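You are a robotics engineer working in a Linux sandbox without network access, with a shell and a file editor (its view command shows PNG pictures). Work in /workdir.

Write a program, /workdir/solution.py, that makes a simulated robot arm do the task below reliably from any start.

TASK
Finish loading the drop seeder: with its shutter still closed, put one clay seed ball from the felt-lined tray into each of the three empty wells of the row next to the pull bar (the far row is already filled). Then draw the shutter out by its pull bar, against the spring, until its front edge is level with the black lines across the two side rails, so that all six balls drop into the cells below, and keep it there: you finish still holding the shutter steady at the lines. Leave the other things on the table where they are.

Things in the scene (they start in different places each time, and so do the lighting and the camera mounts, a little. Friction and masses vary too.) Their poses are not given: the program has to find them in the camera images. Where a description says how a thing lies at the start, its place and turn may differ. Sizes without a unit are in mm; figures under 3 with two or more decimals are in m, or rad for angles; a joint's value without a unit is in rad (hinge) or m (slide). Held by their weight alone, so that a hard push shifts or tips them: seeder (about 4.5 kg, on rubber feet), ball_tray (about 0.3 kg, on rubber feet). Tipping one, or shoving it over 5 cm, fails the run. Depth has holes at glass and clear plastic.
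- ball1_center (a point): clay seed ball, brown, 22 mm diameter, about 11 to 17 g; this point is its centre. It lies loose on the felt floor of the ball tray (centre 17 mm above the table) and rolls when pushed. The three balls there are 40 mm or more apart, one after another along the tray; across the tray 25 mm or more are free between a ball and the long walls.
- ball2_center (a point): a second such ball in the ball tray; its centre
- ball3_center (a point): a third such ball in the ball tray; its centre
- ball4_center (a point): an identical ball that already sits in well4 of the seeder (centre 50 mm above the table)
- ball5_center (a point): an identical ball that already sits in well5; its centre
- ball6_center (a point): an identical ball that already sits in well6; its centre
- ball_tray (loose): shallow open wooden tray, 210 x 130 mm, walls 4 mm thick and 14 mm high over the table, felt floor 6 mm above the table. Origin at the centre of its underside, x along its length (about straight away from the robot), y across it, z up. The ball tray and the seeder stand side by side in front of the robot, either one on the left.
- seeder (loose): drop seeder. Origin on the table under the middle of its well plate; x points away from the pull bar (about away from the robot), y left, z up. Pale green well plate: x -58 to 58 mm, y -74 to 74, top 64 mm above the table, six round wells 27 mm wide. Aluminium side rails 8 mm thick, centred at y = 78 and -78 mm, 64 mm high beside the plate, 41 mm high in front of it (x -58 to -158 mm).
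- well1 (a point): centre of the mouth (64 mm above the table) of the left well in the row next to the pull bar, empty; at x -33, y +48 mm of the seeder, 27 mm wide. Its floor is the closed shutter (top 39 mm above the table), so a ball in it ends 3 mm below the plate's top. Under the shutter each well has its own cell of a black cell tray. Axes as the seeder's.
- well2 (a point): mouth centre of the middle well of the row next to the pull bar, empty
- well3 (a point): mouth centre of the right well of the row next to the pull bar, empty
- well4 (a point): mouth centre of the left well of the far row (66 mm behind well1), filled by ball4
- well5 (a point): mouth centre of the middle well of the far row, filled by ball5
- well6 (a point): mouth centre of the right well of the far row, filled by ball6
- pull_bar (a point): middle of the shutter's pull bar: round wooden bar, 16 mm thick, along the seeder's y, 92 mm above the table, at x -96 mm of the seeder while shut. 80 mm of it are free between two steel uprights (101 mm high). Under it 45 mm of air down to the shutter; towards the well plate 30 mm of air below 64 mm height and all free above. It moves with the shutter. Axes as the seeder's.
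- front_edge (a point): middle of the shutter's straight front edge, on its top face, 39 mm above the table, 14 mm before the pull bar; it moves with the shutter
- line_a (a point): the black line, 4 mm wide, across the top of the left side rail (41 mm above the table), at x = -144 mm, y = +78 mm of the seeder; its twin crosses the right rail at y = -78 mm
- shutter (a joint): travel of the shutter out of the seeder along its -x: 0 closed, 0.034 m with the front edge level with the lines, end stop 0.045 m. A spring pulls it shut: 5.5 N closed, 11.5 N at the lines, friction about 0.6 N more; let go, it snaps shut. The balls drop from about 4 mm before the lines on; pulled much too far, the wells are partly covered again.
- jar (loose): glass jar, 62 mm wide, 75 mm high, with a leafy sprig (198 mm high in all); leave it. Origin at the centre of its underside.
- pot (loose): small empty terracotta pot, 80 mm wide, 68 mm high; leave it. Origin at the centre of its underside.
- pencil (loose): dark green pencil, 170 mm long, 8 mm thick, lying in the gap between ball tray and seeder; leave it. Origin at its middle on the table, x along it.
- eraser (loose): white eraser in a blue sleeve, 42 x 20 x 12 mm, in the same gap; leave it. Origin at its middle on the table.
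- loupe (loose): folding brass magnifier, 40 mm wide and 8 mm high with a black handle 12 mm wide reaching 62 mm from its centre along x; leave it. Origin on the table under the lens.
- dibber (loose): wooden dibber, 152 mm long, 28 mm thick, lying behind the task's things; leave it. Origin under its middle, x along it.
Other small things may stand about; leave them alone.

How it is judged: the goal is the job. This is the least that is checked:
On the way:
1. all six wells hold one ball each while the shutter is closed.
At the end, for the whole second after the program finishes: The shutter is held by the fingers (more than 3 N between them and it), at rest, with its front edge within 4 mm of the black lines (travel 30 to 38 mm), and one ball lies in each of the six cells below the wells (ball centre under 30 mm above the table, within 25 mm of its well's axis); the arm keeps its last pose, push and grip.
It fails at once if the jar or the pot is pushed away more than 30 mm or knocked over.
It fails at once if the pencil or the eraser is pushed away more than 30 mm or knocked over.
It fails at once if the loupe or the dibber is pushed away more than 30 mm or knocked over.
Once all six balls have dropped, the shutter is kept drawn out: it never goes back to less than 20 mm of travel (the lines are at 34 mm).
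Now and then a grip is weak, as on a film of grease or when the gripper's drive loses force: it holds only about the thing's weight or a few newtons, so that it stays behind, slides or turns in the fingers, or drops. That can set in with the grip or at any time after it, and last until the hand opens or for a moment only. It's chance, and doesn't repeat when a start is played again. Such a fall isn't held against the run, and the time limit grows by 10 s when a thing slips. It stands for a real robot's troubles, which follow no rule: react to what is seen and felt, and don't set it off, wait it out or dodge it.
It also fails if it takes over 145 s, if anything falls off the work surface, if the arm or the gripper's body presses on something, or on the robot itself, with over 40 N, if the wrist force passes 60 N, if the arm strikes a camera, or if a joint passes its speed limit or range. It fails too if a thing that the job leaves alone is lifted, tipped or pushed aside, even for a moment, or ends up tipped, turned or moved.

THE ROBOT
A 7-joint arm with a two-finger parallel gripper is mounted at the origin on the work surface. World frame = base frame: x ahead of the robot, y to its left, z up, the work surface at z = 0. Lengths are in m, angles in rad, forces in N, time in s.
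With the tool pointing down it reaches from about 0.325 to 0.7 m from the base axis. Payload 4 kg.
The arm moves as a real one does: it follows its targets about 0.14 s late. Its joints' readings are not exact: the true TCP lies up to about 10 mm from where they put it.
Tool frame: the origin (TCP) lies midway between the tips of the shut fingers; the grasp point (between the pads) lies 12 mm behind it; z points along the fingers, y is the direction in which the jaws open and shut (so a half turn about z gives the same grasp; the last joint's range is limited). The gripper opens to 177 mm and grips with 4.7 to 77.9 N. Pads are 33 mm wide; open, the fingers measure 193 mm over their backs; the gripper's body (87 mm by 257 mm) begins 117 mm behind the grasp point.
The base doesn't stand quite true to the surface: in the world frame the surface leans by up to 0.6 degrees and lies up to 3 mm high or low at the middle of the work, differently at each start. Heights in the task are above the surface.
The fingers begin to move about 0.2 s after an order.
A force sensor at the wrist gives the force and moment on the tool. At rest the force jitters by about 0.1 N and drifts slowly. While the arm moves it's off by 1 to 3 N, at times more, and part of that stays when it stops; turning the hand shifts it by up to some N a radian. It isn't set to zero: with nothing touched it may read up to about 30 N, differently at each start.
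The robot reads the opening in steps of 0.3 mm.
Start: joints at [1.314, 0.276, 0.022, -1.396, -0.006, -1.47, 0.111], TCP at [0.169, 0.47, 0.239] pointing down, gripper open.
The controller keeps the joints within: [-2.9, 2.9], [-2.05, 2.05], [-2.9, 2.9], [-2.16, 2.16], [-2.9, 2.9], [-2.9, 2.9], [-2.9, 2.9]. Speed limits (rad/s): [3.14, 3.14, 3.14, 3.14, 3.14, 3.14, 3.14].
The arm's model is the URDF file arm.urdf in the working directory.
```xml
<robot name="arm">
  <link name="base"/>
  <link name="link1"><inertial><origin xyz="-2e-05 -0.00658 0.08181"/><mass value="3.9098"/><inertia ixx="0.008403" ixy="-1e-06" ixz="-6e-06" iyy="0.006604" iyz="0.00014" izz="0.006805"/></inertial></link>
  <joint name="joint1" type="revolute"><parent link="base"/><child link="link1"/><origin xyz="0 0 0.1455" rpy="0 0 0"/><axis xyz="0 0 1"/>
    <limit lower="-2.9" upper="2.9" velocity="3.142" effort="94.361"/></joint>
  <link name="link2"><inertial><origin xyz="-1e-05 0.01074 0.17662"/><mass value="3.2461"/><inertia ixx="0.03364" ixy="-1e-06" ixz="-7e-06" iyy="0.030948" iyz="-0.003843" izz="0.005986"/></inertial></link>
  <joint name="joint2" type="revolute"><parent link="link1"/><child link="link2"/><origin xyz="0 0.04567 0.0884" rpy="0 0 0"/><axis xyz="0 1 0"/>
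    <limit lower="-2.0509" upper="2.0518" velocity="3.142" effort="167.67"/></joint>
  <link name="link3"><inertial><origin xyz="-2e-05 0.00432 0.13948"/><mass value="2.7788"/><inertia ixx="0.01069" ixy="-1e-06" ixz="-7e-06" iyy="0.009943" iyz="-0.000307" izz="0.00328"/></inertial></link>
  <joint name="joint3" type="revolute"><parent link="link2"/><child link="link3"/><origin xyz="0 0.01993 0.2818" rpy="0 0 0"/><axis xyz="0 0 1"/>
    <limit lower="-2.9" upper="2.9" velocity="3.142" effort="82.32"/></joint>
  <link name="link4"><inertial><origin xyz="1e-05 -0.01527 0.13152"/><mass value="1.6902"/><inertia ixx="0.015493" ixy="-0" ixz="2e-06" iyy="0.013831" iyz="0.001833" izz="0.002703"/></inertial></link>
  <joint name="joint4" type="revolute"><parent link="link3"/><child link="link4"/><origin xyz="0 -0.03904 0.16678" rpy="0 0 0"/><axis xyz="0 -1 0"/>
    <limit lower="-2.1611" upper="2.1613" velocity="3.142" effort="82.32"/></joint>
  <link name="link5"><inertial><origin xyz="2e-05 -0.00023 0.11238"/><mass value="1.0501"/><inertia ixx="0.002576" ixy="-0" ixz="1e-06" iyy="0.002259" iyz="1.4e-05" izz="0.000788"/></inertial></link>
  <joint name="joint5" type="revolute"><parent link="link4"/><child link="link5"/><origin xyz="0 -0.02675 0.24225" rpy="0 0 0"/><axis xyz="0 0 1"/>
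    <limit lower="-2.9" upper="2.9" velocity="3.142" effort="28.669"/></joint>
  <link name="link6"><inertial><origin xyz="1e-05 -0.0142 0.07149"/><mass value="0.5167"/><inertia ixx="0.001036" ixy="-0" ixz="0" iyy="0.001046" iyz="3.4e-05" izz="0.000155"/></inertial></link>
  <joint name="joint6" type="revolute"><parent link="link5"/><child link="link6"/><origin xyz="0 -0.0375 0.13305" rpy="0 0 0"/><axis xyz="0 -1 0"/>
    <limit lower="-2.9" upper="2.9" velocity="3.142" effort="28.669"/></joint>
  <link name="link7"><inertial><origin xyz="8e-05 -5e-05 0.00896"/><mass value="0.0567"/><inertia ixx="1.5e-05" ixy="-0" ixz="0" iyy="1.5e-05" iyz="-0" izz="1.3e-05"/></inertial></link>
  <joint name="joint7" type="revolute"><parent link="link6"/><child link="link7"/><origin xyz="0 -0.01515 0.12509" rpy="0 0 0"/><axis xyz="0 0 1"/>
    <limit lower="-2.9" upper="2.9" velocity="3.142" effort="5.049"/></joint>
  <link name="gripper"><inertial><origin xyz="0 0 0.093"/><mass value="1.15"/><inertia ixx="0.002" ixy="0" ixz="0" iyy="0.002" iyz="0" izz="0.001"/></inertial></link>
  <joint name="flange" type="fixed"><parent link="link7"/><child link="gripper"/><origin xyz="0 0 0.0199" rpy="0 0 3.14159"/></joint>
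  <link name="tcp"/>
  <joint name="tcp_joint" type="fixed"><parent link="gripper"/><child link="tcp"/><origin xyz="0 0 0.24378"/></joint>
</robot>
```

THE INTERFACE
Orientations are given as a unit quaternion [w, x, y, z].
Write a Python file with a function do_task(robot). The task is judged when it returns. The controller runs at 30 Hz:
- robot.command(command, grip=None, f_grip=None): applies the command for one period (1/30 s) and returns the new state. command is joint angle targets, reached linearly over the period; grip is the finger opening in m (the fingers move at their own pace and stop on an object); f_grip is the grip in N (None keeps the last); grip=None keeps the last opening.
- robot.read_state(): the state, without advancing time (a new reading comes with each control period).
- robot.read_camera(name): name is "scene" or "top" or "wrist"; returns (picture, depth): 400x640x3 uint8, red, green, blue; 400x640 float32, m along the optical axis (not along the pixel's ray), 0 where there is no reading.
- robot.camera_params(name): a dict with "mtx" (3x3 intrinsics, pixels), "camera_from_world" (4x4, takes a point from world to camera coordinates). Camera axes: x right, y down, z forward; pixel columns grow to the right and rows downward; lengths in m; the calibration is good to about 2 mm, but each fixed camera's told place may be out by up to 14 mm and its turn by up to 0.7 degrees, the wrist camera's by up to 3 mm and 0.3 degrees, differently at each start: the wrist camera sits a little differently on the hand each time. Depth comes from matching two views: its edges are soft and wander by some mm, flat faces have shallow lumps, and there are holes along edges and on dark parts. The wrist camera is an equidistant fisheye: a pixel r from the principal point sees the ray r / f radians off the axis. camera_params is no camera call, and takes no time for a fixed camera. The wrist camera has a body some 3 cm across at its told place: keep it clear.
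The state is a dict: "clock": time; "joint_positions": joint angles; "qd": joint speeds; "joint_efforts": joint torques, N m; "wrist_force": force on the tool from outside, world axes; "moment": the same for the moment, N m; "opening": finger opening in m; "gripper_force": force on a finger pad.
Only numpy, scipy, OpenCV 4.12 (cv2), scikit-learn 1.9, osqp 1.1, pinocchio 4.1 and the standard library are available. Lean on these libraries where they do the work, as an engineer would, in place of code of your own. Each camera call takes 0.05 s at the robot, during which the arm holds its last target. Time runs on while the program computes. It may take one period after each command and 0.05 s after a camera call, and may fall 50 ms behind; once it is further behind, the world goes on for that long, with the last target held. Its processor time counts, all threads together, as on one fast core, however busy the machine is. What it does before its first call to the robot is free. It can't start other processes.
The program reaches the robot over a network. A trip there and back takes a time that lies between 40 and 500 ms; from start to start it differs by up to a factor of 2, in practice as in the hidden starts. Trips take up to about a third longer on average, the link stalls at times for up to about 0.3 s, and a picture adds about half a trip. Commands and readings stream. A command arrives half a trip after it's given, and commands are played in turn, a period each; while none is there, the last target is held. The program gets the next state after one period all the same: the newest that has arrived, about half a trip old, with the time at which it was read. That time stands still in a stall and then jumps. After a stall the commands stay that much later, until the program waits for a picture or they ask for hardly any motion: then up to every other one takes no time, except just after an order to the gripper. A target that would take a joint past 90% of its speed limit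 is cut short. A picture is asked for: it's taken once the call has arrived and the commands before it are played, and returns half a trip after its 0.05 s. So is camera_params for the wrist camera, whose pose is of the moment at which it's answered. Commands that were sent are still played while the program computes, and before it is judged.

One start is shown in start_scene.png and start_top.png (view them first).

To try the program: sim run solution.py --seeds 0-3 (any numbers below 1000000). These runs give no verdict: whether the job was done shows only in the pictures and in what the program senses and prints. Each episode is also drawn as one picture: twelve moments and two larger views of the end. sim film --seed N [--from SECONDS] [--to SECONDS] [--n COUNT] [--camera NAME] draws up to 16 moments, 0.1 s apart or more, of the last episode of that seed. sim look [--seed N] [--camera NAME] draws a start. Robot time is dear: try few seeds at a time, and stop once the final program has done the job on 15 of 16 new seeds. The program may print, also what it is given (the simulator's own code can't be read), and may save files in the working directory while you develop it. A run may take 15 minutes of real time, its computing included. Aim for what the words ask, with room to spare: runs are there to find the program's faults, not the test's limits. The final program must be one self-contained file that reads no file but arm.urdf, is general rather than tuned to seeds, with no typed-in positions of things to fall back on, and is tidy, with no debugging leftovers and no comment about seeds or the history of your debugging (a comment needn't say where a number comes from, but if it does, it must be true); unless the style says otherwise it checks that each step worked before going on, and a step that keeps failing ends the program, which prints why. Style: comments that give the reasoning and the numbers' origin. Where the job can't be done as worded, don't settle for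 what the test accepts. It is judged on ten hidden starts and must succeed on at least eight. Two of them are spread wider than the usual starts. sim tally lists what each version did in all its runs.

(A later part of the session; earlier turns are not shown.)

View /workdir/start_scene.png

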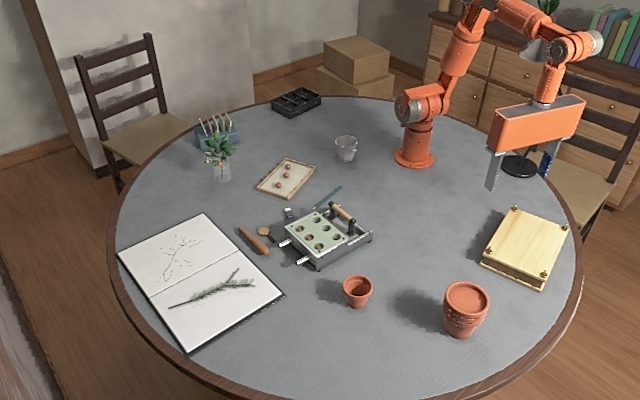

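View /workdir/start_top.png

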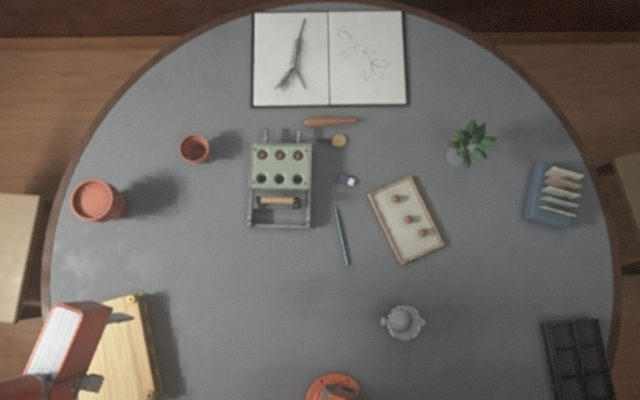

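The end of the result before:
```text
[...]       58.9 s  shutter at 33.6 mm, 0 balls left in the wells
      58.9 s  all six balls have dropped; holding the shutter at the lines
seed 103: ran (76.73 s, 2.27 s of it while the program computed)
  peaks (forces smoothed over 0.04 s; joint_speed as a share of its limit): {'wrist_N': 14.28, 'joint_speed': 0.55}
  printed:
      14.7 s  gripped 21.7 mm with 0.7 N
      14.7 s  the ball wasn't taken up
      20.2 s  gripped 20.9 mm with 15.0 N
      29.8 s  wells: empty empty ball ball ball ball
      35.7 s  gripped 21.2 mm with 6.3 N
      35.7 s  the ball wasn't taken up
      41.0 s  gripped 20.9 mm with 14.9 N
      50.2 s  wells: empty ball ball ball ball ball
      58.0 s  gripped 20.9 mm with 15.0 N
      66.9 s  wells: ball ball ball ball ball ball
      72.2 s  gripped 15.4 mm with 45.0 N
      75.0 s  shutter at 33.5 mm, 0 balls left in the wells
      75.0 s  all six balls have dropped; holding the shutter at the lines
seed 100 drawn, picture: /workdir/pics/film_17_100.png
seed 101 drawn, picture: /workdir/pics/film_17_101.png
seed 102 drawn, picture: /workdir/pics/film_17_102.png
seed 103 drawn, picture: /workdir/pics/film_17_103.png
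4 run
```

```bash
cd /workdir; cat > ends.py <<'E'
import sys,cv2,numpy as np,glob
rows=[]
for s in sys.argv[1:]:
    im=cv2.imread(sorted(glob.glob(f'pics/film_*_{s}.png'),key=lambda f:int(f.split('_')[1]))[-1])
    w=cv2.resize(im[830:970,170:450],None,fx=2.5,fy=2.5,interpolation=cv2.INTER_CUBIC);t=im[690:1040,620:1200].copy();cv2.putText(t,s,(5,30),0,1,(0,255,255),2)
    rows.append(np.hstack([w,t,cv2.resize(im[50:190,50:250],(500,350))]))
cv2.imwrite('m.png',np.vstack(rows))
E
python3 ends.py 100 101 102 103
```

View /workdir/m.png

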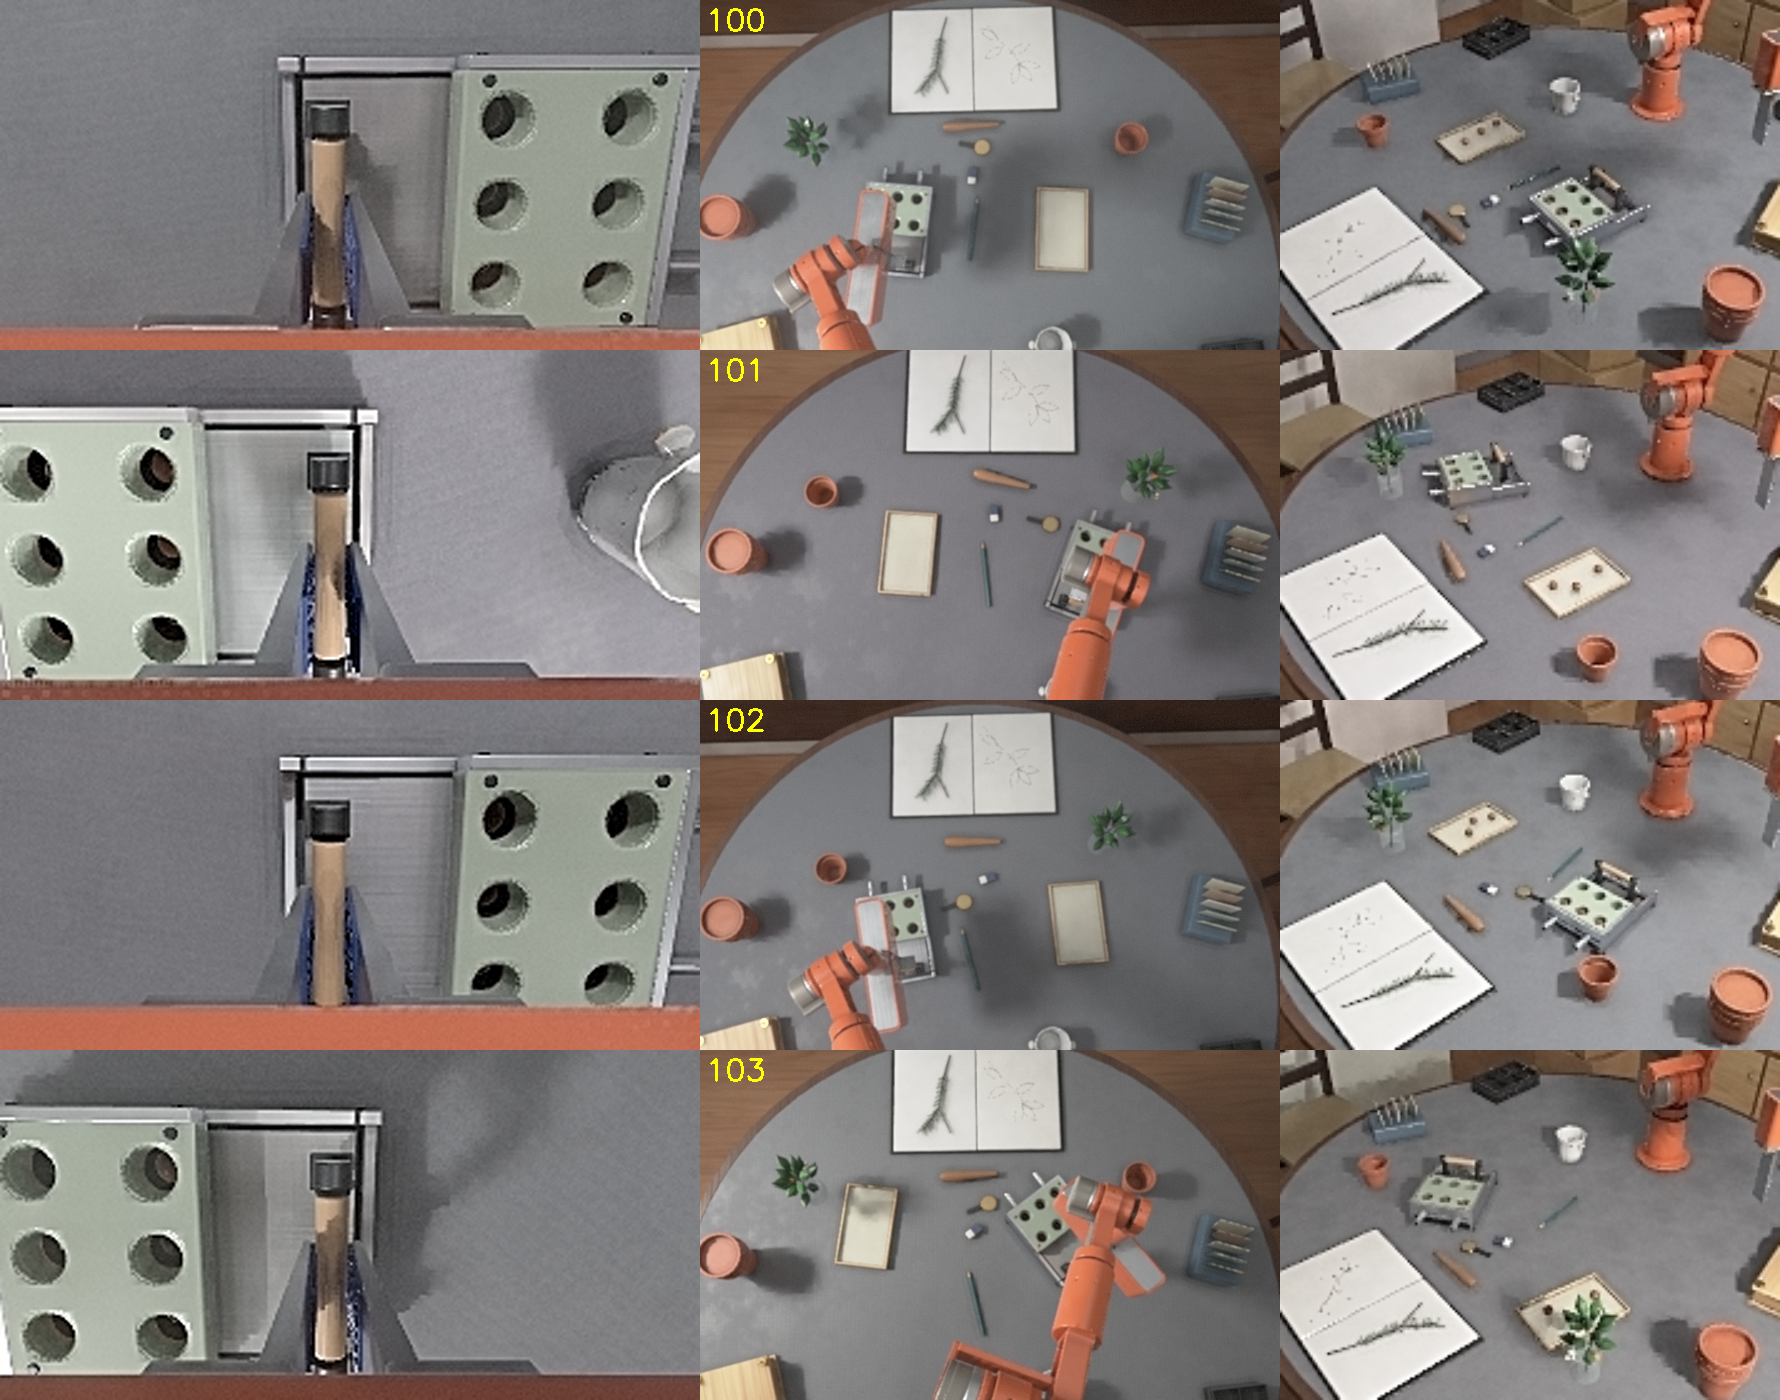

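```bash
cd /workdir; sim run solution.py --seeds 104-109 | grep -v 'gripped 20.9 mm with 15.0'; python3 ends.py 104 105 106 107 108 109
```

View /workdir/m.png

```text
seed 104: ran (57.23 s, 2.17 s of it while the program computed)
  peaks (forces smoothed over 0.04 s; joint_speed as a share of its limit): {'wrist_N': 13.04, 'joint_speed': 0.53}
  printed:
      18.5 s  wells: ball empty empty ball ball ball
      32.0 s  wells: ball ball empty ball ball ball
      46.0 s  wells: ball ball ball ball ball ball
      51.3 s  gripped 15.4 mm with 45.0 N
      54.0 s  shutter at 32.1 mm, 0 balls left in the wells
      55.5 s  shutter at 33.9 mm, 0 balls left in the wells
      55.5 s  all six balls have dropped; holding the shutter at the lines
seed 105: ran (61.65 s, 2.54 s of it while the program computed)
  peaks (forces smoothed over 0.04 s; joint_speed as a share of its limit): {'wrist_N': 14.56, 'joint_speed': 0.53}
  printed:
      21.2 s  wells: ball empty empty ball ball ball
      35.7 s  wells: ball ball empty ball ball ball
      50.3 s  wells: ball ball ball ball ball ball
      55.7 s  gripped 15.4 mm with 45.0 N
      58.4 s  shutter at 29.9 mm, 0 balls left in the wells
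      59.9 s  shutter at 33.3 mm, 0 balls left in the wells
      59.9 s  all six balls have dropped; holding the shutter at the lines
seed 106: ran (56.48 s, 2.17 s of it while the program computed)
  peaks (forces smoothed over 0.04 s; joint_speed as a share of its limit): {'wrist_N': 12.1, 'joint_speed': 0.53}
  printed:
      19.9 s  wells: empty empty ball ball ball ball
      33.7 s  wells: empty ball ball ball ball ball
      47.5 s  wells: ball ball ball ball ball ball
      52.4 s  gripped 15.4 mm with 45.0 N
      54.9 s  shutter at 33.4 mm, 0 balls left in the wells
      54.9 s  all six balls have dropped; holding the shutter at the lines
seed 107: ran (59.39 s, 2.81 s of it while the program computed)
  peaks (forces smoothed over 0.04 s; joint_speed as a share of its limit): {'wrist_N': 13.19, 'joint_speed': 0.53}
  printed:
      20.1 s  wells: ball empty empty ball ball ball
      25.6 s  gripped 20.9 mm with 11.2 N
      34.5 s  wells: ball ball empty ball ball ball
      48.6 s  wells: ball ball ball ball ball ball
      53.8 s  gripped 15.4 mm with 45.0 N
      56.3 s  shutter at 31.9 mm, 0 balls left in the wells
      57.7 s  shutter at 33.8 mm, 0 balls left in the wells
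      57.7 s  all six balls have dropped; holding the shutter at the lines
seed 108: ran (60.46 s, 2.12 s of it while the program computed)
  peaks (forces smoothed over 0.04 s; joint_speed as a share of its limit): {'wrist_N': 13.01, 'joint_speed': 0.53}
  printed:
      21.6 s  wells: ball empty empty ball ball ball
      27.1 s  gripped 20.9 mm with 15.4 N
      35.7 s  wells: ball ball empty ball ball ball
      41.2 s  gripped 20.9 mm with 16.9 N
      49.9 s  wells: ball ball ball ball ball ball
      55.0 s  gripped 15.4 mm with 45.0 N
      57.5 s  shutter at 29.0 mm, 0 balls left in the wells
      58.8 s  shutter at 33.8 mm, 0 balls left in the wells
      58.8 s  all six balls have dropped; holding the shutter at the lines
seed 109: ran (59.17 s, 2.67 s of it while the program computed)
  peaks (forces smoothed over 0.04 s; joint_speed as a share of its limit): {'wrist_N': 11.99, 'joint_speed': 0.53}
  printed:
      21.8 s  wells: empty empty ball ball ball ball
      35.6 s  wells: empty ball ball ball ball ball
      49.4 s  wells: ball ball ball ball ball ball
      54.8 s  gripped 15.4 mm with 45.0 N
      57.4 s  shutter at 34.3 mm, 0 balls left in the wells
      57.4 s  all six balls have dropped; holding the shutter at the lines
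seed 104 drawn, picture: /workdir/pics/film_23_104.png
seed 105 drawn, picture: /workdir/pics/film_23_105.png
seed 106 drawn, picture: /workdir/pics/film_23_106.png
seed 107 drawn, picture: /workdir/pics/film_23_107.png
seed 108 drawn, picture: /workdir/pics/film_23_108.png
seed 109 drawn, picture: /workdir/pics/film_23_109.png
6 run
```

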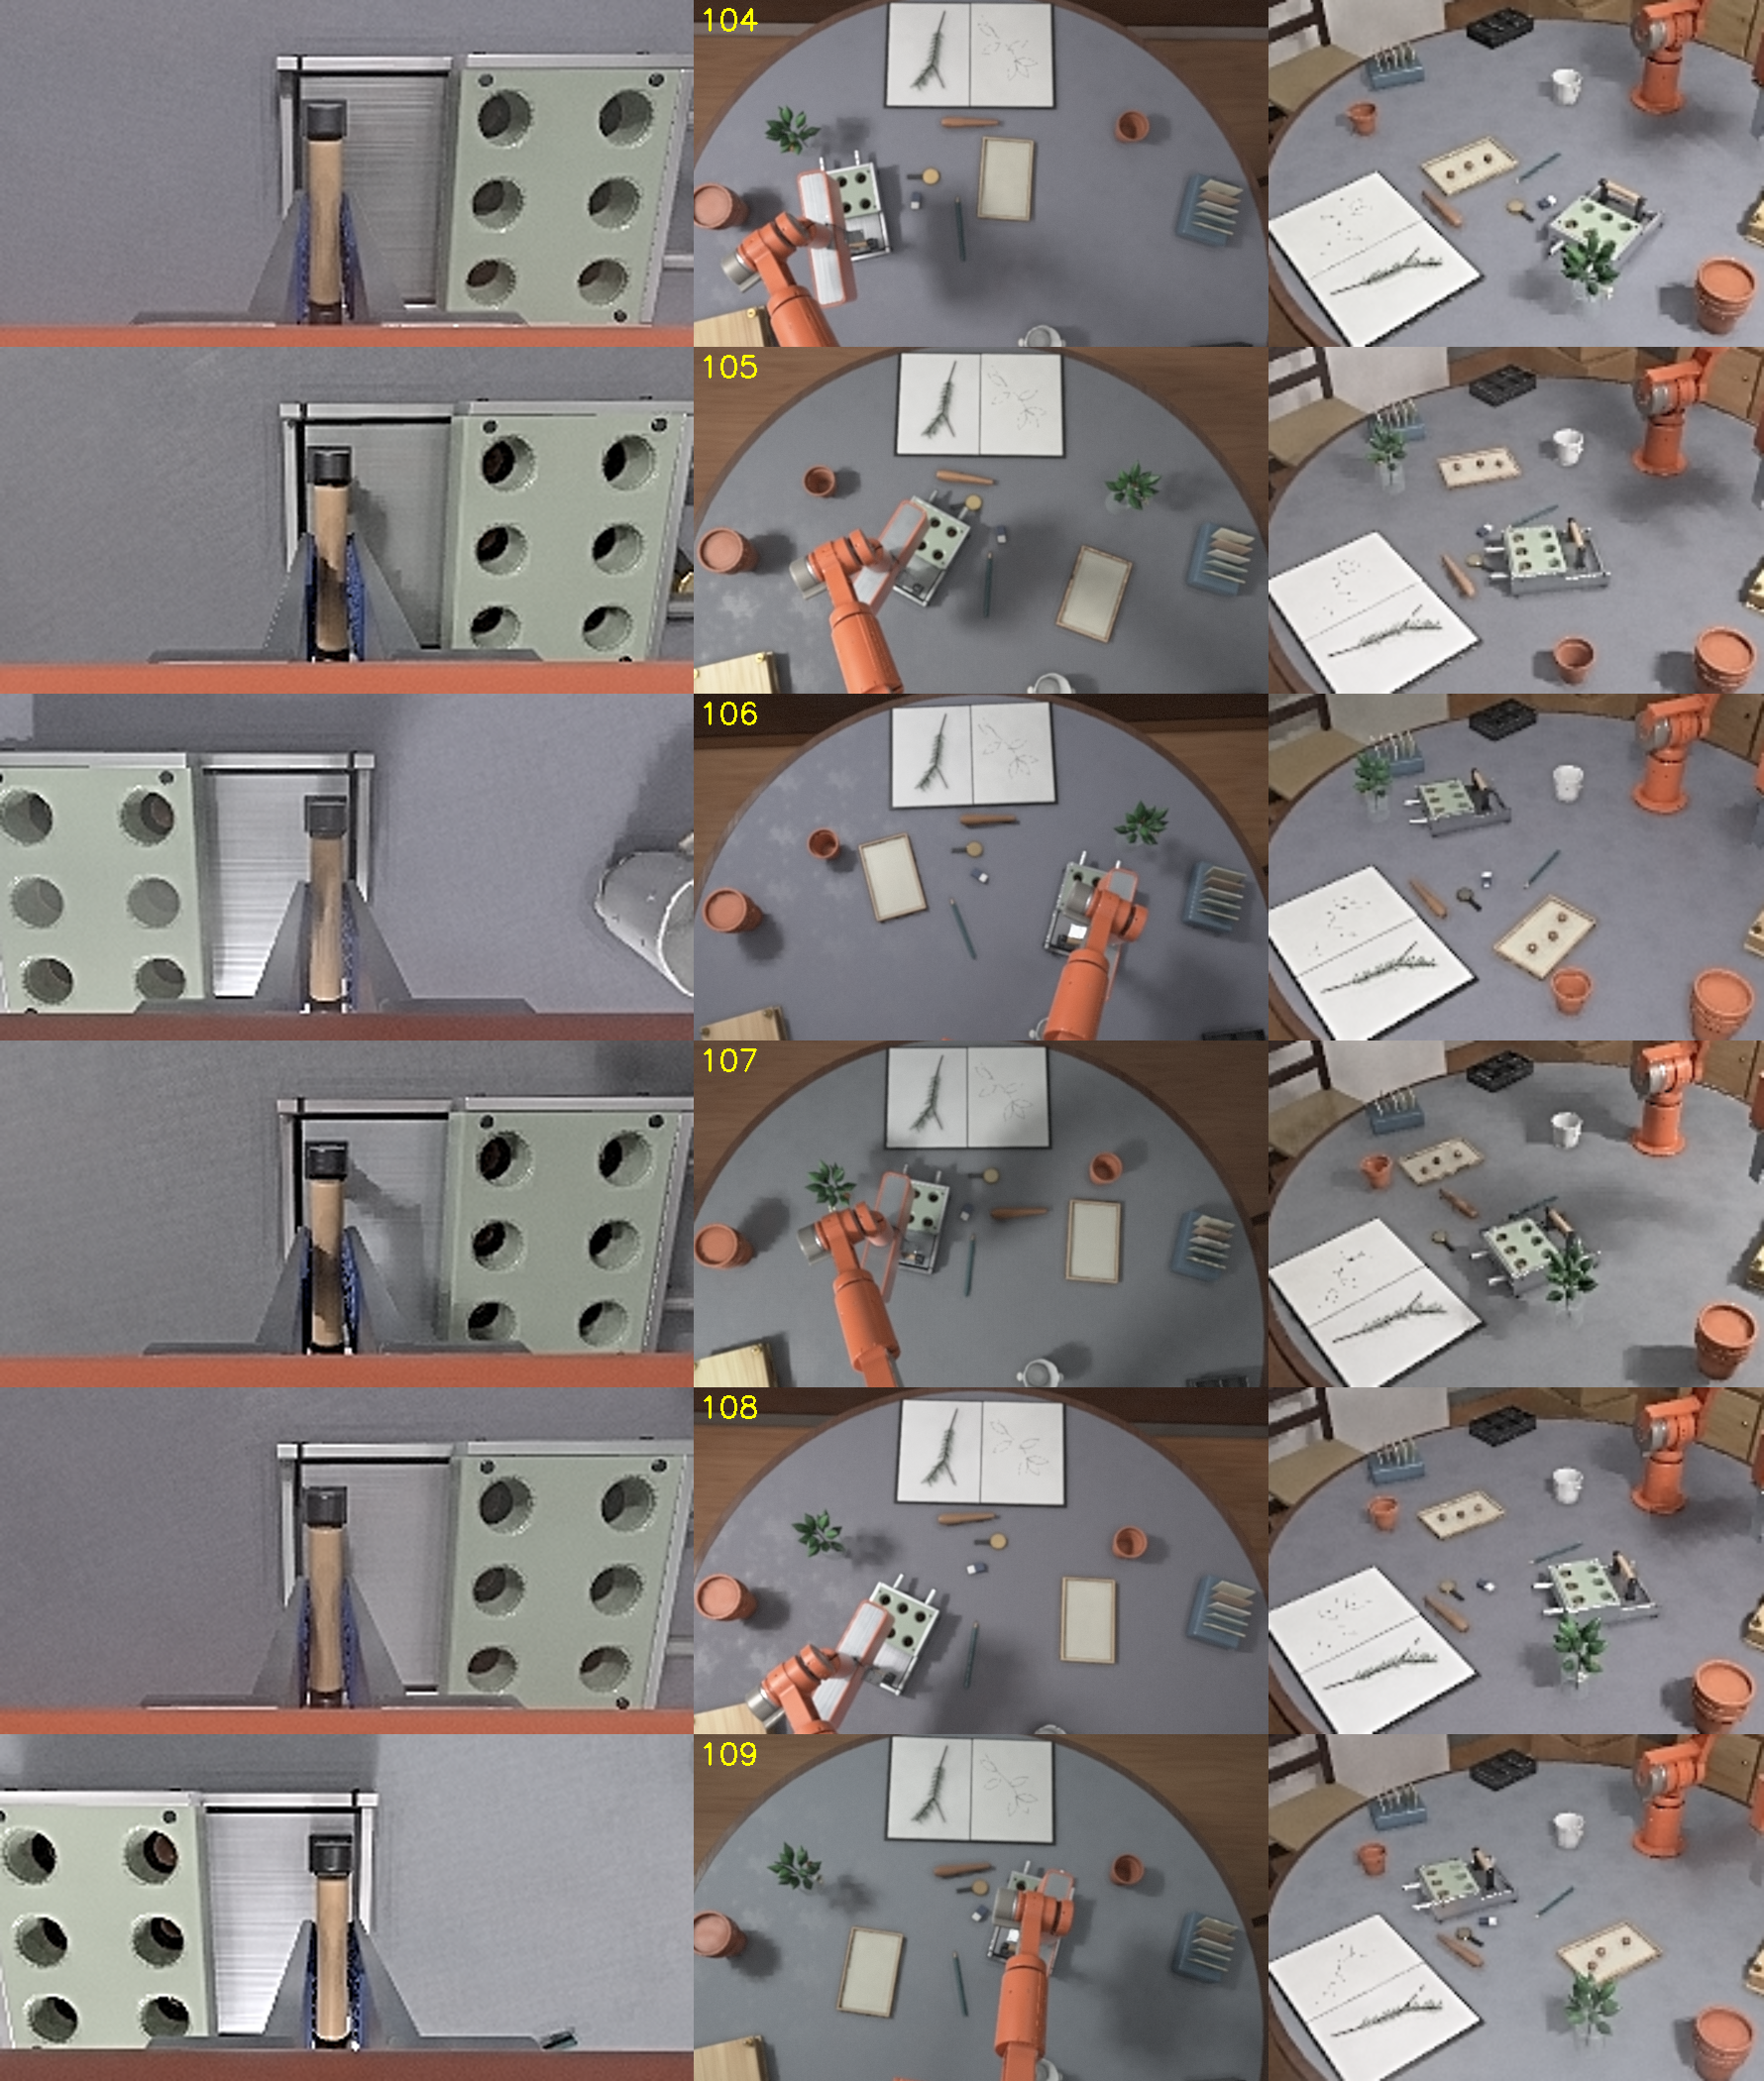

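```bash
cd /workdir; sim film --seed 107 --from 16 --to 19 --n 4 --camera scene; cat > diffs.py <<'E'
import sys,cv2,numpy as np,glob
rows=[]
for s in sys.argv[1:]:
    im=cv2.imread(sorted(glob.glob(f'pics/film_*_{s}.png'),key=lambda f:int(f.split('_')[1]))[0])
    a=im[60:190,50:240];b=im[510:640,950:1140];d=np.clip(cv2.absdiff(a,b).astype(int)*4,0,255).astype('u1')
    t=cv2.resize(d,None,fx=3,fy=3,interpolation=cv2.INTER_CUBIC);cv2.putText(t,s,(5,30),0,1,(0,255,255),2);rows.append(t)
while len(rows)%3: rows.append(rows[0]*0)
cv2.imwrite('m.png',np.vstack([np.hstack(rows[i:i+3]) for i in range(0,len(rows),3)]))
E
python3 diffs.py 100 101 102 103 104 105 106 107 108 109; ls -t pics | head -2
```

View /workdir/m.png

```text
picture: /workdir/pics/part_0_107.png
part_0_107.png
film_23_109.png
```

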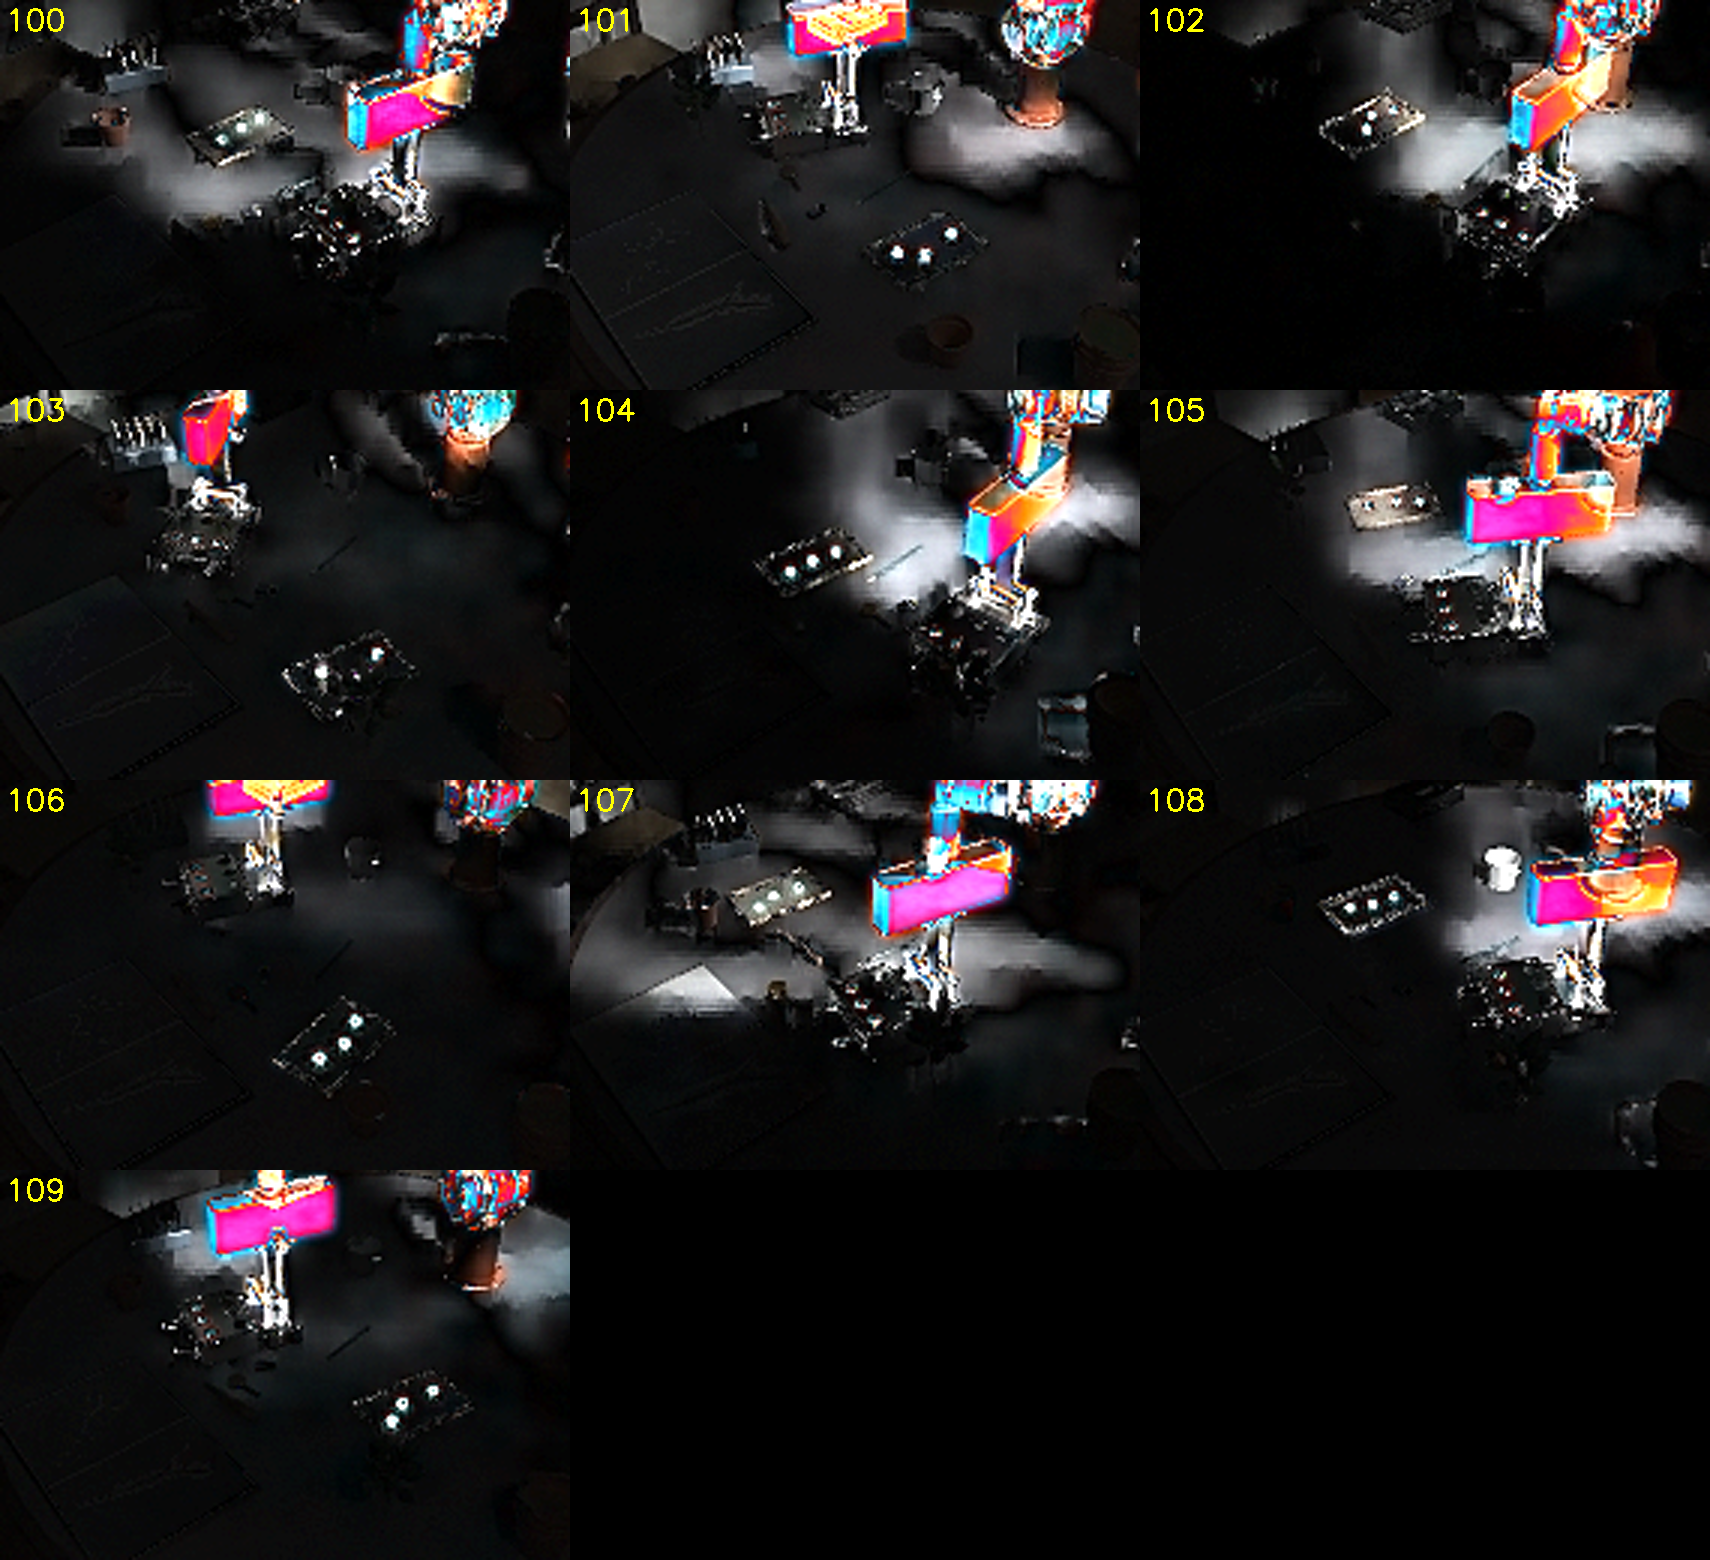

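```bash
cd /workdir; python3 diffs.py 0 1 107; python3 -c "
import cv2,numpy as np
a=cv2.imread('m.png');b=cv2.imread('pics/part_0_107.png');b=cv2.resize(b,(a.shape[1],b.shape[0]*a.shape[1]//b.shape[1]));cv2.imwrite('m.png',np.vstack([a,b]))"
```

View /workdir/m.png

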